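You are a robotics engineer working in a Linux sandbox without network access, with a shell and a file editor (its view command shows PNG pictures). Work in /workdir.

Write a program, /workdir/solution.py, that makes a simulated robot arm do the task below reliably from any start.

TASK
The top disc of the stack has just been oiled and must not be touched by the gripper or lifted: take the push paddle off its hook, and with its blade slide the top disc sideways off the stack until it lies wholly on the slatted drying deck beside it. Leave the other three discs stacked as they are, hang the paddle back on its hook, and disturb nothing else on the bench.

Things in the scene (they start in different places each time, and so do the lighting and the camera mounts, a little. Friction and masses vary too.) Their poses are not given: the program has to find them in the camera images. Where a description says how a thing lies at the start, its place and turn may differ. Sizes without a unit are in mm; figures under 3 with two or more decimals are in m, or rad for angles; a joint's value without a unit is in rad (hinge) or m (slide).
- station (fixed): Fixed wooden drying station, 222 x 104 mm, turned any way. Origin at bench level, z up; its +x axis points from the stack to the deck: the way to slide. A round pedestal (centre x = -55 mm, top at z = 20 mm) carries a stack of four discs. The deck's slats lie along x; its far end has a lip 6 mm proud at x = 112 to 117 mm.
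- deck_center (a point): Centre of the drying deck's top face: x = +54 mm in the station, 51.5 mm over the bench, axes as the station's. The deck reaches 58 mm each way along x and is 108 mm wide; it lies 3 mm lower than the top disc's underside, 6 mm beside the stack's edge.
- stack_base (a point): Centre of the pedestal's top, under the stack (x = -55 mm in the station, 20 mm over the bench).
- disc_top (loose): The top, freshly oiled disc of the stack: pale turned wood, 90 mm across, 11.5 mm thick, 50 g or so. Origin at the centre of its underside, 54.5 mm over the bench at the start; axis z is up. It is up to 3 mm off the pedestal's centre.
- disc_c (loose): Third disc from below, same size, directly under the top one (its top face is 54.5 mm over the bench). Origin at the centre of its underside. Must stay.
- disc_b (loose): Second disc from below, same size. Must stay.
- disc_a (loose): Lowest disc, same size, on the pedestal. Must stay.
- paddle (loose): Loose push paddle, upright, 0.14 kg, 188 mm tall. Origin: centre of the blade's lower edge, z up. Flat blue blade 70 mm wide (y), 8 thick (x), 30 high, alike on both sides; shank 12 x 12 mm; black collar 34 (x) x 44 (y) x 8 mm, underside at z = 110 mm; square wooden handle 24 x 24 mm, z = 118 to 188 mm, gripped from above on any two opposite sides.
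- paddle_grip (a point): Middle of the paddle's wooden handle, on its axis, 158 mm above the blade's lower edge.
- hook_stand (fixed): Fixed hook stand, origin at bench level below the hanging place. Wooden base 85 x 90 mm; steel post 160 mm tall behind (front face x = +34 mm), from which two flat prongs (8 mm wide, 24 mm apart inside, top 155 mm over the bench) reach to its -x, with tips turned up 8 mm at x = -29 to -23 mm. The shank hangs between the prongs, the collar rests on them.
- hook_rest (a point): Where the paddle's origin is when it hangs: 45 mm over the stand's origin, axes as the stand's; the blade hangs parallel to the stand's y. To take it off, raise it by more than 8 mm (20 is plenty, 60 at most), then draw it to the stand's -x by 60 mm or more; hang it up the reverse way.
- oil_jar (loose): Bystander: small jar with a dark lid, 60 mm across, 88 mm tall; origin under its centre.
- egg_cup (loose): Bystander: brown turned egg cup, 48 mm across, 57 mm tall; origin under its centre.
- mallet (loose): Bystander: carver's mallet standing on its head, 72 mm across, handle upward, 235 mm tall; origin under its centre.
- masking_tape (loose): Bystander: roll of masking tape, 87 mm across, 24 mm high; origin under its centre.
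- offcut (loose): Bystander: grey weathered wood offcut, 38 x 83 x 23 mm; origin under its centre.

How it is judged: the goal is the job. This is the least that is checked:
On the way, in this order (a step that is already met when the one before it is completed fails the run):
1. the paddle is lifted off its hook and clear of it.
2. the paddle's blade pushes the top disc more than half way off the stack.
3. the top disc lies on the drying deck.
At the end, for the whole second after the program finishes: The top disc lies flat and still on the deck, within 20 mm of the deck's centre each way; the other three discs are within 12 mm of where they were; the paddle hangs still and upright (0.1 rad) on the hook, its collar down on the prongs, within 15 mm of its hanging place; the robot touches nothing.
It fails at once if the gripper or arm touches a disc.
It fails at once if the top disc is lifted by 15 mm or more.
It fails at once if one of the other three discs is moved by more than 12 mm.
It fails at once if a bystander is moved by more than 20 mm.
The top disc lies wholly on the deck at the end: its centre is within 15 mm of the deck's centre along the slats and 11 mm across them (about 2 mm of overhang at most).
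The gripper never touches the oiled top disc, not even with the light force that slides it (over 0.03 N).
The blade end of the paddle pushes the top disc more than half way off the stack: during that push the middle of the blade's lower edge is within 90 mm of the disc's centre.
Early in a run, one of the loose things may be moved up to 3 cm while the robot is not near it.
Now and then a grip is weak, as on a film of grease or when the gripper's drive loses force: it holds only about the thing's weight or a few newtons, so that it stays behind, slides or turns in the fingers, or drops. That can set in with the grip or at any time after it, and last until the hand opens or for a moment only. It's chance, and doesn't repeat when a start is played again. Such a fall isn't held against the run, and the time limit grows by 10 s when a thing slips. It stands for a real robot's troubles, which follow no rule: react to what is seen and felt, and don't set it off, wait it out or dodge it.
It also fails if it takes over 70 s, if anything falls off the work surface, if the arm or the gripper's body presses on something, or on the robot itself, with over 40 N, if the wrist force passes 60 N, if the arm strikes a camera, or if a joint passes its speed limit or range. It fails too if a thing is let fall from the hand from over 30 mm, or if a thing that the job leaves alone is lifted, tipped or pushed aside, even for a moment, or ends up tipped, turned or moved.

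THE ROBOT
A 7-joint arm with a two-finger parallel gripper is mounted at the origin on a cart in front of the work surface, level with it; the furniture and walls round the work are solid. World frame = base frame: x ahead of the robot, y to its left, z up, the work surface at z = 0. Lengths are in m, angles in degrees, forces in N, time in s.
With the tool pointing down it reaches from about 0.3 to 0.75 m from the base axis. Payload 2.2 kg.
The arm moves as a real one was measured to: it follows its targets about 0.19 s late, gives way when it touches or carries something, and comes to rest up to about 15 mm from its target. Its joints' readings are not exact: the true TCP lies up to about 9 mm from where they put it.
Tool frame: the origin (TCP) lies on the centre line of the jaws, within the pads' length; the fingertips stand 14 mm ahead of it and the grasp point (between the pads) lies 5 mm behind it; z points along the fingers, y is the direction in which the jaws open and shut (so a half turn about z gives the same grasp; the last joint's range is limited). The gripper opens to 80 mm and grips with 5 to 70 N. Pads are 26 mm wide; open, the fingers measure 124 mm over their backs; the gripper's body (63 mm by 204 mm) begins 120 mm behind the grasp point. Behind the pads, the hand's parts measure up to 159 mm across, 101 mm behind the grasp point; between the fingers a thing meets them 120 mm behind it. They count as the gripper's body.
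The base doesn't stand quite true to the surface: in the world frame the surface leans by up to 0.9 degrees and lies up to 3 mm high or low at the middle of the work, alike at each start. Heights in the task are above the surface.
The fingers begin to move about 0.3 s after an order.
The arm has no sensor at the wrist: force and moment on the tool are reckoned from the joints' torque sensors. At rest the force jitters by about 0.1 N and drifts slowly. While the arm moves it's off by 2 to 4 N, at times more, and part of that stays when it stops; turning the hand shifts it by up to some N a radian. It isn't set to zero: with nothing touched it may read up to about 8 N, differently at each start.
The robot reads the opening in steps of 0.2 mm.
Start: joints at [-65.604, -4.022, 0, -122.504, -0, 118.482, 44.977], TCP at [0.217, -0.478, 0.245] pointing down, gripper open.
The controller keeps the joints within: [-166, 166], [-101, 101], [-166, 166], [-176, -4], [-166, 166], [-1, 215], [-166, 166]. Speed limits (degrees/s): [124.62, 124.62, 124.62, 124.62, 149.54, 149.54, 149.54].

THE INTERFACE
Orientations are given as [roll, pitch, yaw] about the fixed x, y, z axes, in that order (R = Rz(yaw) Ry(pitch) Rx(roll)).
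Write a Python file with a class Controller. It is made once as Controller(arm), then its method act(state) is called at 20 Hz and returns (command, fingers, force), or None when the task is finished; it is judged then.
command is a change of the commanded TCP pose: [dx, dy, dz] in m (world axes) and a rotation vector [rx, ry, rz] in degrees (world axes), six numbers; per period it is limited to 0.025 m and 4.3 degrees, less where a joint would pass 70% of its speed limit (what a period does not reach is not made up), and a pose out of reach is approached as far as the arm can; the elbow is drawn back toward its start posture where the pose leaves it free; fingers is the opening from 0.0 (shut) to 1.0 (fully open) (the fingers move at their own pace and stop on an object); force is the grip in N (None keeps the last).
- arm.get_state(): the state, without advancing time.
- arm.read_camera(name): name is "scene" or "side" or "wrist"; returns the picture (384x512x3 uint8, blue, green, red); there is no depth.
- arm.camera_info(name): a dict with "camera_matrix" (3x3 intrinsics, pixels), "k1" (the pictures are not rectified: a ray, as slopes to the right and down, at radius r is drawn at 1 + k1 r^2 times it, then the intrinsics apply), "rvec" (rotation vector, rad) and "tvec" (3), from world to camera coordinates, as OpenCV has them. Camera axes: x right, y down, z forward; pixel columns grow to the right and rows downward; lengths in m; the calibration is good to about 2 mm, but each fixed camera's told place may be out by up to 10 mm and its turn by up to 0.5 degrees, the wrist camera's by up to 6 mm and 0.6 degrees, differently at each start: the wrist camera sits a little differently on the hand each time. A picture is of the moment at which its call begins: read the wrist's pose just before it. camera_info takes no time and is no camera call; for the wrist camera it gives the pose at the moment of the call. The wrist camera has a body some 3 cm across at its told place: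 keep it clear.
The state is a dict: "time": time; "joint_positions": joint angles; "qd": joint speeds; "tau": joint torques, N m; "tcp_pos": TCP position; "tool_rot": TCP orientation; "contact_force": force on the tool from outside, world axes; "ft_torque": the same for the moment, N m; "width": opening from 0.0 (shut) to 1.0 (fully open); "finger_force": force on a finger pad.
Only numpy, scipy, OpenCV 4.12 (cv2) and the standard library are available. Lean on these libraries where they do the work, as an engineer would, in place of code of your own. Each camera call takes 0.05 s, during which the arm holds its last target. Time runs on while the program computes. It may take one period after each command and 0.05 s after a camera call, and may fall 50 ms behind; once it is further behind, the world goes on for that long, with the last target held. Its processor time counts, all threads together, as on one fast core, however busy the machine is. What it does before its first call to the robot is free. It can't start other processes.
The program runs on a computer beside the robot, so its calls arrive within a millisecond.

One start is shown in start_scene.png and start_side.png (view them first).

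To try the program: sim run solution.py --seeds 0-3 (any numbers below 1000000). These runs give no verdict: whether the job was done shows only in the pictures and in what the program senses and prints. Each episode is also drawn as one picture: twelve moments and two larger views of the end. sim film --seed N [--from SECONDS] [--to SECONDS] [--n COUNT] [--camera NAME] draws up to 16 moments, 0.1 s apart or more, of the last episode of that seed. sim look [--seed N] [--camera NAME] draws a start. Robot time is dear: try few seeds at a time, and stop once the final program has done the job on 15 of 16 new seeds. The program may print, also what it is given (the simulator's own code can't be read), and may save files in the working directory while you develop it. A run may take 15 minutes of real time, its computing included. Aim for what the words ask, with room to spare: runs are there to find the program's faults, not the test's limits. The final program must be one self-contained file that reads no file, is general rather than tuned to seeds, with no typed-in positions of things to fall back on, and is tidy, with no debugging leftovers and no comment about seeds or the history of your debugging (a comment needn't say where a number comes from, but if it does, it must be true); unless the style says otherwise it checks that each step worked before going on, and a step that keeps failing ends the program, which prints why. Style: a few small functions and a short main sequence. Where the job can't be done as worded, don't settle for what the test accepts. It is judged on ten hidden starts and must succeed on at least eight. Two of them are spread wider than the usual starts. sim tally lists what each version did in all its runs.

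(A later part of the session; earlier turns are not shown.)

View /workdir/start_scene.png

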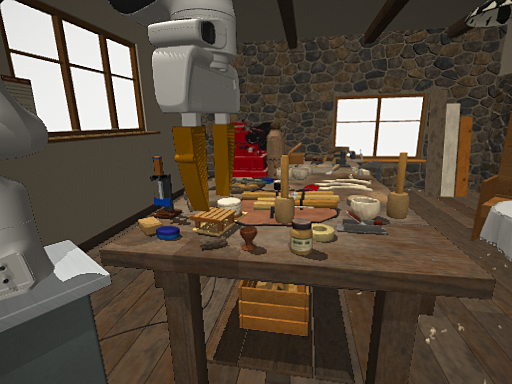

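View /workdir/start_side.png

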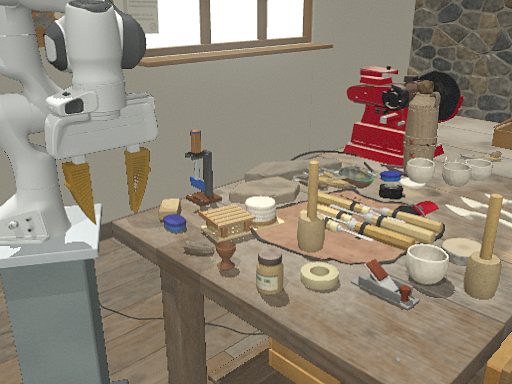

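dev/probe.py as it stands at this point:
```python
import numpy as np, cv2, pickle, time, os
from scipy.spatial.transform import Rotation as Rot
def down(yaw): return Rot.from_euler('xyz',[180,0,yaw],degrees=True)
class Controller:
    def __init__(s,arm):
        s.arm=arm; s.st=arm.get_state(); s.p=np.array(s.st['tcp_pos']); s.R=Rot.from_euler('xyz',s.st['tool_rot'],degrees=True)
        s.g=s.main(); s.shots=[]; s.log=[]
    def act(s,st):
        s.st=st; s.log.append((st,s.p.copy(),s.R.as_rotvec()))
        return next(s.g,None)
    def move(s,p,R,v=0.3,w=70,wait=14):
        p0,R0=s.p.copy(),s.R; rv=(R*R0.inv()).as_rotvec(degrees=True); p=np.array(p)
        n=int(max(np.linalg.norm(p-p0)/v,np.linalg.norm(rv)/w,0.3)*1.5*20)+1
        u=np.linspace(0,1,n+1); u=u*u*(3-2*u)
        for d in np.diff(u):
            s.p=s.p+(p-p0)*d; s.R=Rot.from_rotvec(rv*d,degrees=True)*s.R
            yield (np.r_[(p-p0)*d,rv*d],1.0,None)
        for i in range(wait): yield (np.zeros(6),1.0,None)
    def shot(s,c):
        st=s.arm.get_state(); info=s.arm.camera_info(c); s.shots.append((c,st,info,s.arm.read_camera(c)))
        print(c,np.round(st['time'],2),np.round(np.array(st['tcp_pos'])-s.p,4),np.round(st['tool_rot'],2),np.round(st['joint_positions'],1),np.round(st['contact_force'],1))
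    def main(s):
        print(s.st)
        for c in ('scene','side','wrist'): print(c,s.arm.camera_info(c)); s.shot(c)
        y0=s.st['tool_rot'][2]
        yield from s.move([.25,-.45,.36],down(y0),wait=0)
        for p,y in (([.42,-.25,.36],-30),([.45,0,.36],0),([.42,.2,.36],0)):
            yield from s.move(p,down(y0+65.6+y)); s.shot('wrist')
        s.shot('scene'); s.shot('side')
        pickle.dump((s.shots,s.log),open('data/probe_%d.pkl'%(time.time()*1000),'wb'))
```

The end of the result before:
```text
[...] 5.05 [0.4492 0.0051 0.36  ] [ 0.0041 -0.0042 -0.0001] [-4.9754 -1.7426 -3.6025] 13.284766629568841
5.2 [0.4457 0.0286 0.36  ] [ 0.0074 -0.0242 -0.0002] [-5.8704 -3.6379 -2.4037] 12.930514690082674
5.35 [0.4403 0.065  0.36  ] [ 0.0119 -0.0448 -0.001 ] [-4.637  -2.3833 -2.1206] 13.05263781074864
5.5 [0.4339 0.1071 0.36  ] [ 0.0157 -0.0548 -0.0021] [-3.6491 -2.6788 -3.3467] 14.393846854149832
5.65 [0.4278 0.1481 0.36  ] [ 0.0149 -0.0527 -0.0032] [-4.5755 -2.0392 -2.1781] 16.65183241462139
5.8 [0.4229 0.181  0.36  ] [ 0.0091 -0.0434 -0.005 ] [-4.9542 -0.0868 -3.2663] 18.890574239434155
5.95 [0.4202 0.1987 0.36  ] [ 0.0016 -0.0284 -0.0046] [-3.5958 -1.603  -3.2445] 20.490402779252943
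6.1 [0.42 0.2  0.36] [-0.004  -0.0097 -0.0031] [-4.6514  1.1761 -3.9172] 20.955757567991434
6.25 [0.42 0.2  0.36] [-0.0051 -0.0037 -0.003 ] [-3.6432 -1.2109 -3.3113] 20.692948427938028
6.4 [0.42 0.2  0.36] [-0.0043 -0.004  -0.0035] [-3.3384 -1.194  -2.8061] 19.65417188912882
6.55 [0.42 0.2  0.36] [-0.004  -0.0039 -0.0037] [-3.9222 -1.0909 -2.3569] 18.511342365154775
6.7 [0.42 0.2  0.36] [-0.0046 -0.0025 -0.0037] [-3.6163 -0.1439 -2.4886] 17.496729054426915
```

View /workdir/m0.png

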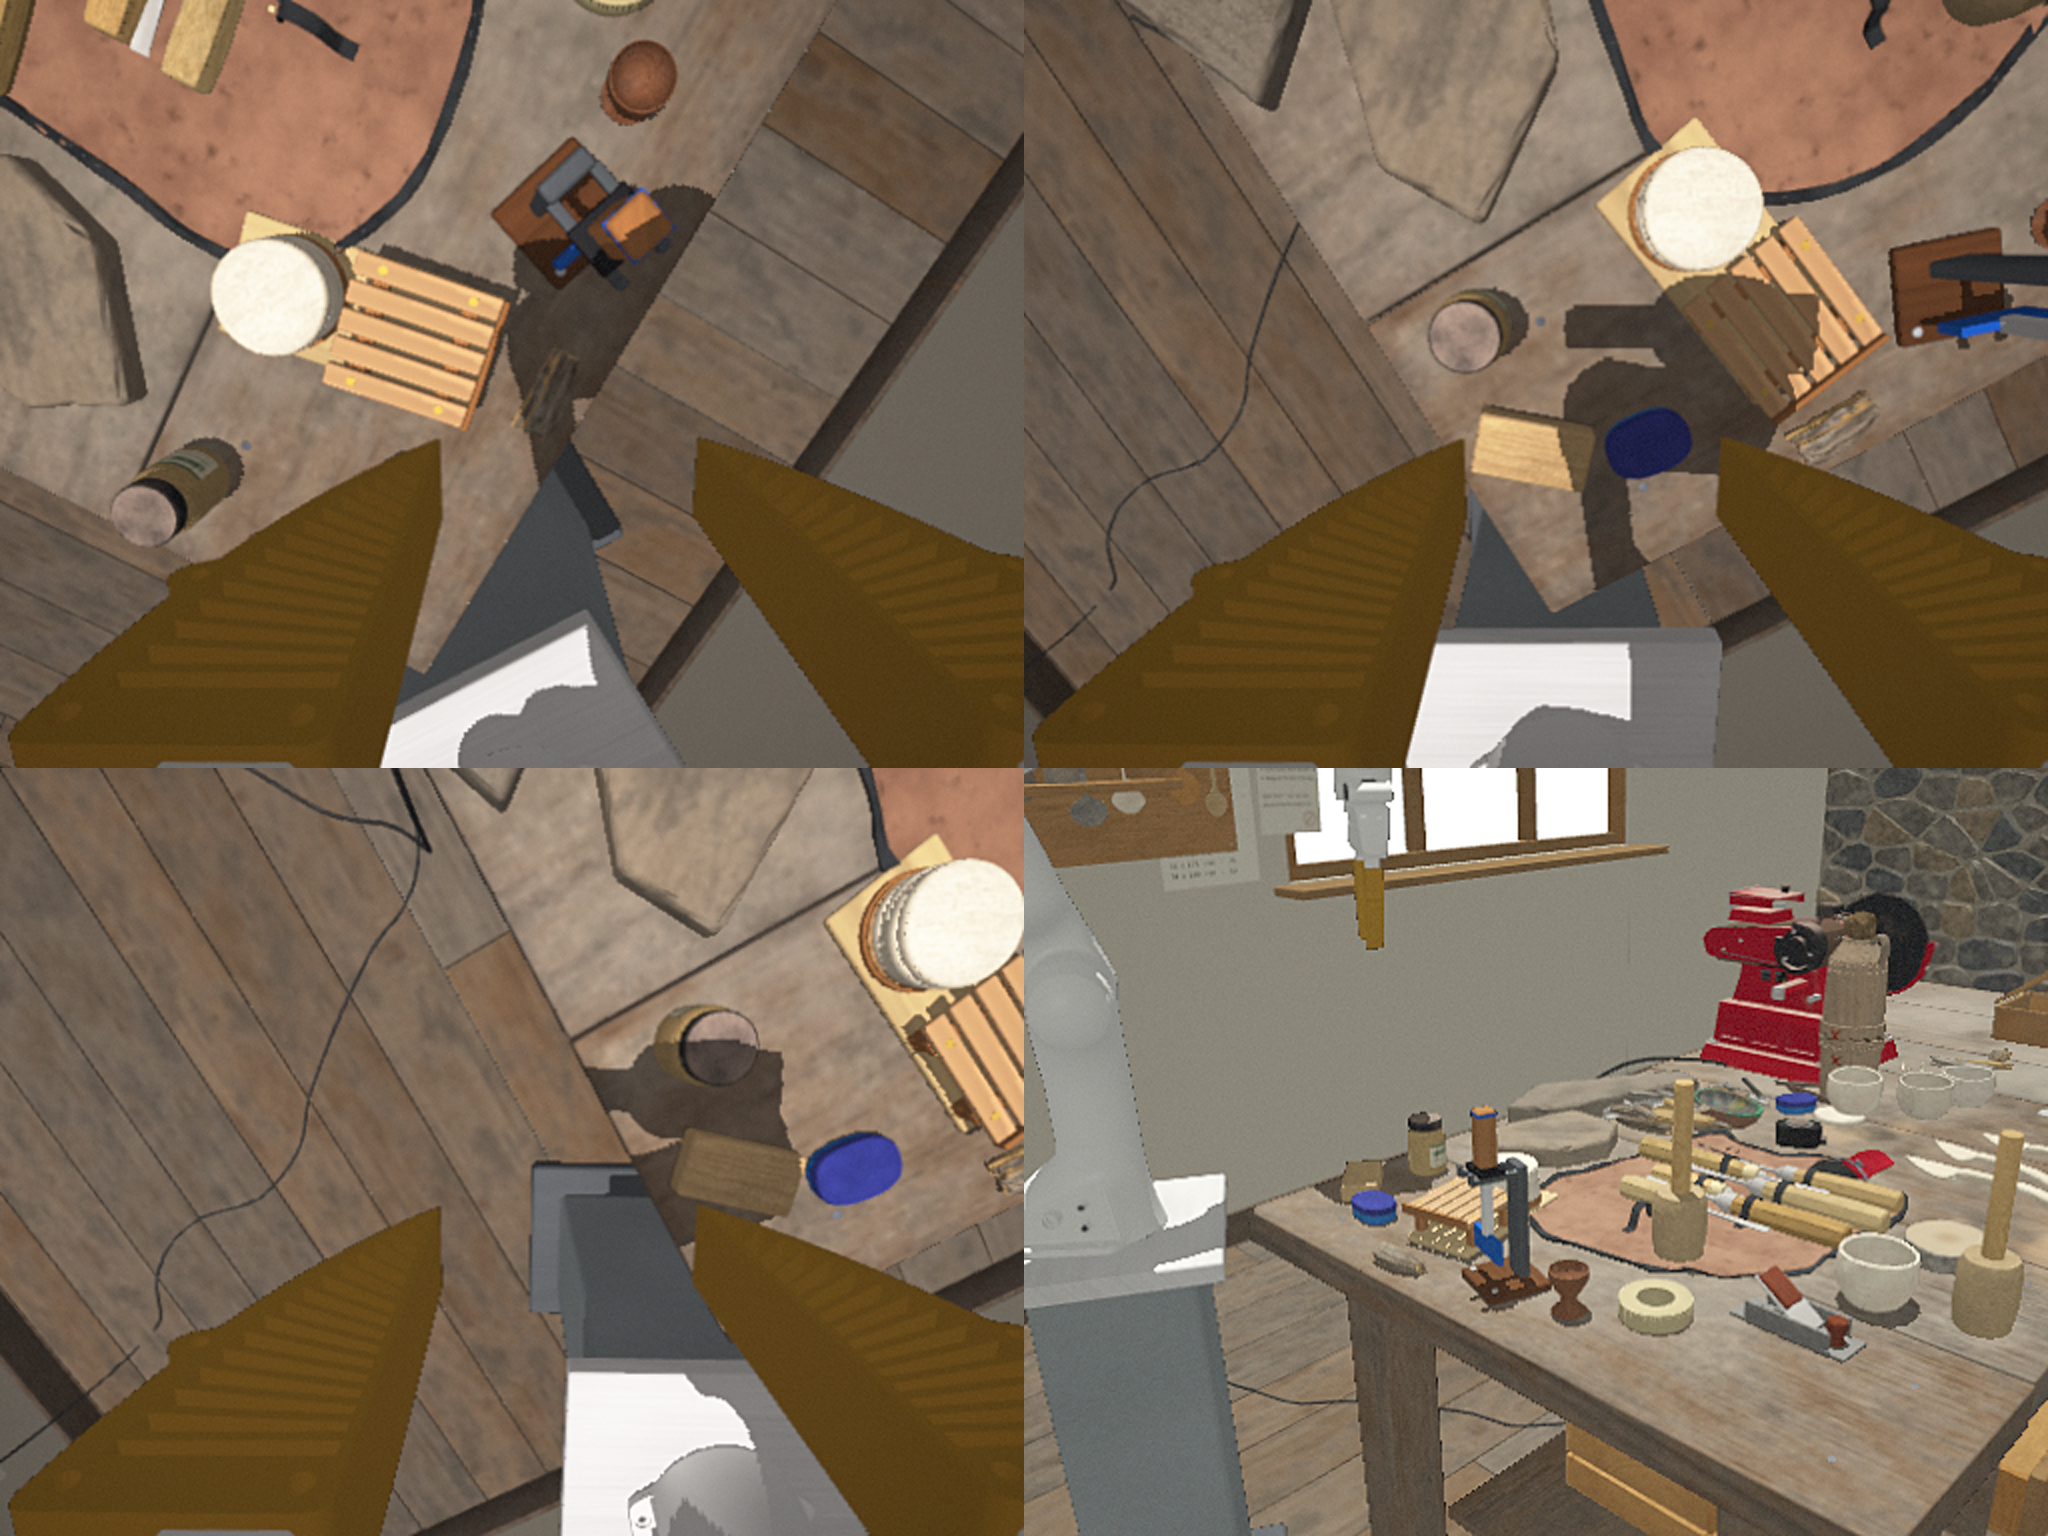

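```bash
cd /workdir; cat > dev/u.py <<'E'
import pickle,glob,cv2,numpy as np
from scipy.spatial.transform import Rotation as Rot
np.set_printoptions(precision=4,suppress=True,linewidth=200)
def ray(i,uv):
    R=Rot.from_rotvec(i['rvec']).as_matrix(); C=-R.T@i['tvec']
    n=cv2.undistortPoints(np.array([[uv]],float),i['camera_matrix'],np.array([i['k1'],0,0,0]))[0,0]
    return C,R.T@np.r_[n,1]
def at(i,uv,z):
    C,d=ray(i,uv); return C+d*(z-C[2])/d[2]
def proj(i,P): return cv2.projectPoints(np.array(P,float).reshape(-1,3),i['rvec'],i['tvec'],i['camera_matrix'],np.array([i['k1'],0,0,0]))[0][:,0]
def ortho(i,im,c,yaw,z,hx,hy,res):
    x,y=np.meshgrid(np.arange(-hx,hx,res),np.arange(hy,-hy,-res)); a=np.radians(yaw)
    P=np.stack([c[0]+x*np.cos(a)-y*np.sin(a),c[1]+x*np.sin(a)+y*np.cos(a),x*0+z],-1)
    m=proj(i,P).reshape(*x.shape,2).astype(np.float32); return cv2.remap(im,m,None,cv2.INTER_CUBIC)
def grid(ims,n):
    ims=list(ims)
    while len(ims)%n: ims.append(ims[0]*0)
    return np.vstack([np.hstack(ims[k:k+n]) for k in range(0,len(ims),n)])
E
python3 -c "
from dev.u import *
shots,log=pickle.load(open(sorted(glob.glob('data/probe*'))[-1],'rb'))
i=shots[3][2]
print(at(i,(318.5,113),.233),at(i,(135,148),.066),at(i,(207,168),.0515),at(i,(246,106),.01),at(i,(287,69),.01),at(i,(280,144),.01))
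"
```

```text
[ 0.4662 -0.3309  0.233 ] [ 0.5512 -0.1041  0.066 ] [ 0.47   -0.1777  0.0515] [ 0.5217 -0.2792  0.01  ] [ 0.5372 -0.3651  0.01  ] [ 0.44   -0.2965  0.01  ]
```

```bash
cd /workdir; python3 - <<'E'
s=open('dev/probe.py').read()
s=s[:s.index('    def main')]
s=s.replace('1.0,None','s.f,s.F').replace('s.g=s.main()','s.f=1.0; s.F=40; s.g=s.main()')
open('dev/base.txt','w').write(s)
s+='''    def main(s):
        yield from s.move([.25,-.45,.33],down(-65),wait=0)
        H=np.array([.466,-.331,0]); a=np.radians(12); ex=np.array([np.cos(a),np.sin(a),0]); ez=np.array([0,0,1.]); ey=np.cross(ez,ex)
        for p,y in ((H-.07*ex+.29*ez,12),(H-.15*ex+.26*ez,12),(H+.28*ez,-70),(H+.28*ez,12),(H+.2*ez,12)):
            yield from s.move(p,down(y)); s.shot('wrist')
        s.f=0
        for i in range(30):
            yield (np.zeros(6),s.f,s.F)
            print(i,round(s.st['width']*80,1),s.st['finger_force'],s.st['contact_force'].round(1))
        s.shot('wrist'); s.shot('side'); s.shot('scene')
        for p,y in ((H+.222*ez,12),(H+.222*ez-.075*ex,12),(H+.3*ez-.075*ex,12),([.595,-.064,.27],42),([.595,-.064,.27],-138+0*360 if 0 else 130),(H+.3*ez-.075*ex,12),(H+.222*ez-.075*ex,12),(H+.222*ez,12),(H+.2*ez,12)):
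            yield from s.move(p,down(y),v=.2); s.shot('wrist')
        s.f=1
        yield from s.move(s.p,s.R); s.shot('wrist')
        yield from s.move(H+.28*ez,s.R); s.shot('wrist')
        pickle.dump((s.shots,s.log),open('data/probe_%d.pkl'%(time.time()*1000),'wb'))
'''
open('dev/probe2.py','w').write(s)
E
sim run dev/probe2.py --seeds 0; python3 -c "
from dev.u import *
shots,log=pickle.load(open(sorted(glob.glob('data/probe*'))[-1],'rb'))
ims=[cv2.resize(s[3],None,fx=2,fy=2,interpolation=cv2.INTER_CUBIC) for s in shots]
cv2.imwrite('m0.png',grid(ims[:4],2));cv2.imwrite('m1.png',grid(ims[4:8],2));cv2.imwrite('m2.png',grid([ims[k] for k in (9,11,12,14)],2))
"
```

View /workdir/m0.png

View /workdir/m1.png

View /workdir/m2.png

```text
seed 0: ran (33.35 s)
  peaks (forces smoothed over 0.04 s; joint_speed as a share of its limit): {'wrist_N': 16.75, 'joint_speed': 0.53}
  printed:
    wrist 2.9 [-0.0047  0.0013 -0.0006] [-179.81    0.93   11.19] [ -47.4   -5.7    6.2 -117.6   -0.   111.2   -7.4] [-5.6 -2.1 -3.2]
    wrist 4.15 [-0.0002 -0.0025 -0.0017] [-179.02    0.61   11.05] [ -49.   -10.6    0.2 -127.6   -0.   115.8  -14.9] [-4.9 -1.9 -3. ]
    wrist 6.7 [-0.0013  0.0012 -0.0033] [-179.46   -0.4   -69.25] [ -42.5    1.8    7.1 -110.9    0.   113.4   78.8] [ 1.2  2.3 -3. ]
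    wrist 9.25 [-0.0008  0.0014 -0.003 ] [179.61  -0.56  11.07] [ -39.6    1.8    4.3 -110.8    0.   113.4   -1.4] [-5.4 -1.5 -2.2]
    wrist 10.5 [ 0.      0.0017 -0.0046] [-179.06    0.36   11.08] [ -38.4    7.1    3.1 -116.1   -0.   122.3   -1.4] [-5.3 -1.4 -1.4]
    0 80.0 0.0 [-5.1 -1.4 -1.3]
    1 80.0 0.0 [-5.2 -1.4 -1.4]
    2 80.0 0.0 [-5.1 -1.4 -1.4]
    3 80.0 0.0 [-5.4 -1.4 -1.4]
    4 80.0 0.0 [-5.3 -1.4 -1.4]
    5 80.0 0.0 [-5.3 -1.4 -1.3]
    6 77.9 0.0 [-5.2 -1.3 -1.1]
    7 73.9 0.0 [-5.3 -1.3 -1.3]
    8 69.2 0.0 [-5.1 -1.3 -1.5]
    9 64.5 0.0 [-5.2 -1.3 -1.4]
    10 59.5 0.0 [-5.3 -1.5 -1.4]
    11 54.6 0.0 [-5.3 -1.4 -1.6]
    12 49.6 0.0 [-5.3 -1.4 -1.5]
    13 44.5 0.0 [-5.4 -1.5 -1.6]
    14 39.5 0.0 [-5.4 -1.4 -1.5]
    15 34.6 0.0 [-5.6 -1.4 -1.7]
    16 29.6 0.0 [-5.6 -1.4 -1.4]
    17 24.7 0.31261208932846785 [-5.3 -1.8 -1.8]
    18 21.8 40.01169219074228 [-4.8 -0.5 -2.8]
    19 21.8 39.97791291796602 [-5.  -1.5 -3.5]
    20 21.8 39.97762609971687 [-5.7 -0.6 -3.9]
    21 21.8 39.977680494775996 [-5.5 -0.9 -3.6]
    22 21.8 39.97765391191933 [-5.3 -1.  -3.9]
    23 21.8 39.97769661771599 [-5.2 -1.3 -3.7]
    24 21.8 39.977643878082745 [-4.9 -1.  -3.8]
    25 21.8 39.97776409902144 [-5.1 -1.3 -3.9]
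    26 21.8 39.97774361050688 [-4.8 -1.2 -4.1]
    27 21.8 39.977764690993354 [-4.8 -1.2 -4.2]
    28 21.8 39.97771997877862 [-4.9 -1.2 -4. ]
    29 21.8 39.97766950400546 [-5.  -1.3 -4.1]
    wrist 12.05 [ 0.0005  0.001  -0.0039] [-179.27    0.32   11.1 ] [ -37.5    7.1    2.2 -116.1    0.   122.4   -1.5] [-5.  -1.3 -4.1]
    side 12.1 [ 0.0004  0.0009 -0.0039] [-179.27    0.32   11.1 ] [ -37.5    7.1    2.2 -116.1   -0.   122.4   -1.5] [-4.9 -1.4 -4.1]
    scene 12.15 [ 0.0004  0.0009 -0.0039] [-179.27    0.33   11.1 ] [ -37.5    7.1    2.2 -116.1   -0.   122.4   -1.5] [-4.7 -1.2 -4. ]
    wrist 13.4 [ 0.0022 -0.0007 -0.0091] [179.96  -0.28  11.1 ] [ -37.1    5.7    1.8 -115.5    0.   121.4   -1.5] [-3.8 -2.2 -4.3]
    wrist 14.75 [ 0.0014 -0.0021 -0.006 ] [-179.22    0.54   11.06] [ -39.6   -1.5   -1.9 -123.7   -0.   121.3   -7.6] [-4.7 -3.  -4.1]
    wrist 16.1 [ 0.002   0.0002 -0.0054] [179.85  -0.35  11.29] [ -39.6   -6.2   -1.7 -117.7   -0.   111.8   -7.6] [-3.  -1.2 -5.1]
    wrist 19.5 [-0.0049  0.0019 -0.0057] [-179.24   -0.6    42.4 ] [ -15.8    7.1    9.9 -105.9   -0.3  112.8   -3.3] [-4.9 -4.5 -4.9]
    wrist 22.15 [-0.0035  0.0022 -0.0059] [179.66  -0.54 128.98] [ -12.9    7.3    7.  -105.7   -0.3  112.8  -89.8] [ 0.1 -7.  -5.1]
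    wrist 25.55 [ 0.0087  0.0342 -0.0131] [-175.71   -0.36   14.7 ] [ -32.4   -5.8   -6.7 -117.6    2.3  108.6   -9.6] [-2.4 10.7 -4.8]
    wrist 26.9 [ 0.0003  0.004  -0.007 ] [-1.7847e+02  4.0000e-02  1.2340e+01] [ -36.5   -2.    -5.  -124.4    0.8  121.2   -9.2] [-6.6 -3.6 -4.1]
    wrist 28.25 [-0.0371 -0.0047 -0.0119] [-178.55    2.74   12.55] [ -36.2    3.5   -1.4 -118.2   -1.2  118.7   -4.5] [-19.3  -3.   -2.8]
    wrist 29.5 [-0.0369 -0.0045  0.0039] [-178.24    3.03   12.55] [ -36.2    4.2   -1.3 -118.1   -1.3  119.    -4.4] [-18.7  -1.1   6.2]
    wrist 30.75 [-0.0075  0.0016 -0.0013] [-179.97    0.88   13.06] [-3.540e+01  5.700e+00 -1.000e-01 -1.176e+02 -8.000e-01  1.226e+02
     -3.100e+00] [-4.5 -1.1 -1.3]
    wrist 32.0 [-0.0003 -0.0041 -0.0014] [1.7905e+02 8.0000e-02 1.2930e+01] [-3.540e+01  2.400e+00 -1.000e-01 -1.099e+02 -7.000e-01  1.130e+02
     -3.100e+00] [-4.7 -1.9 -2.1]
seed 0 drawn, picture: /workdir/pics/film_2_0.png
1 run
```

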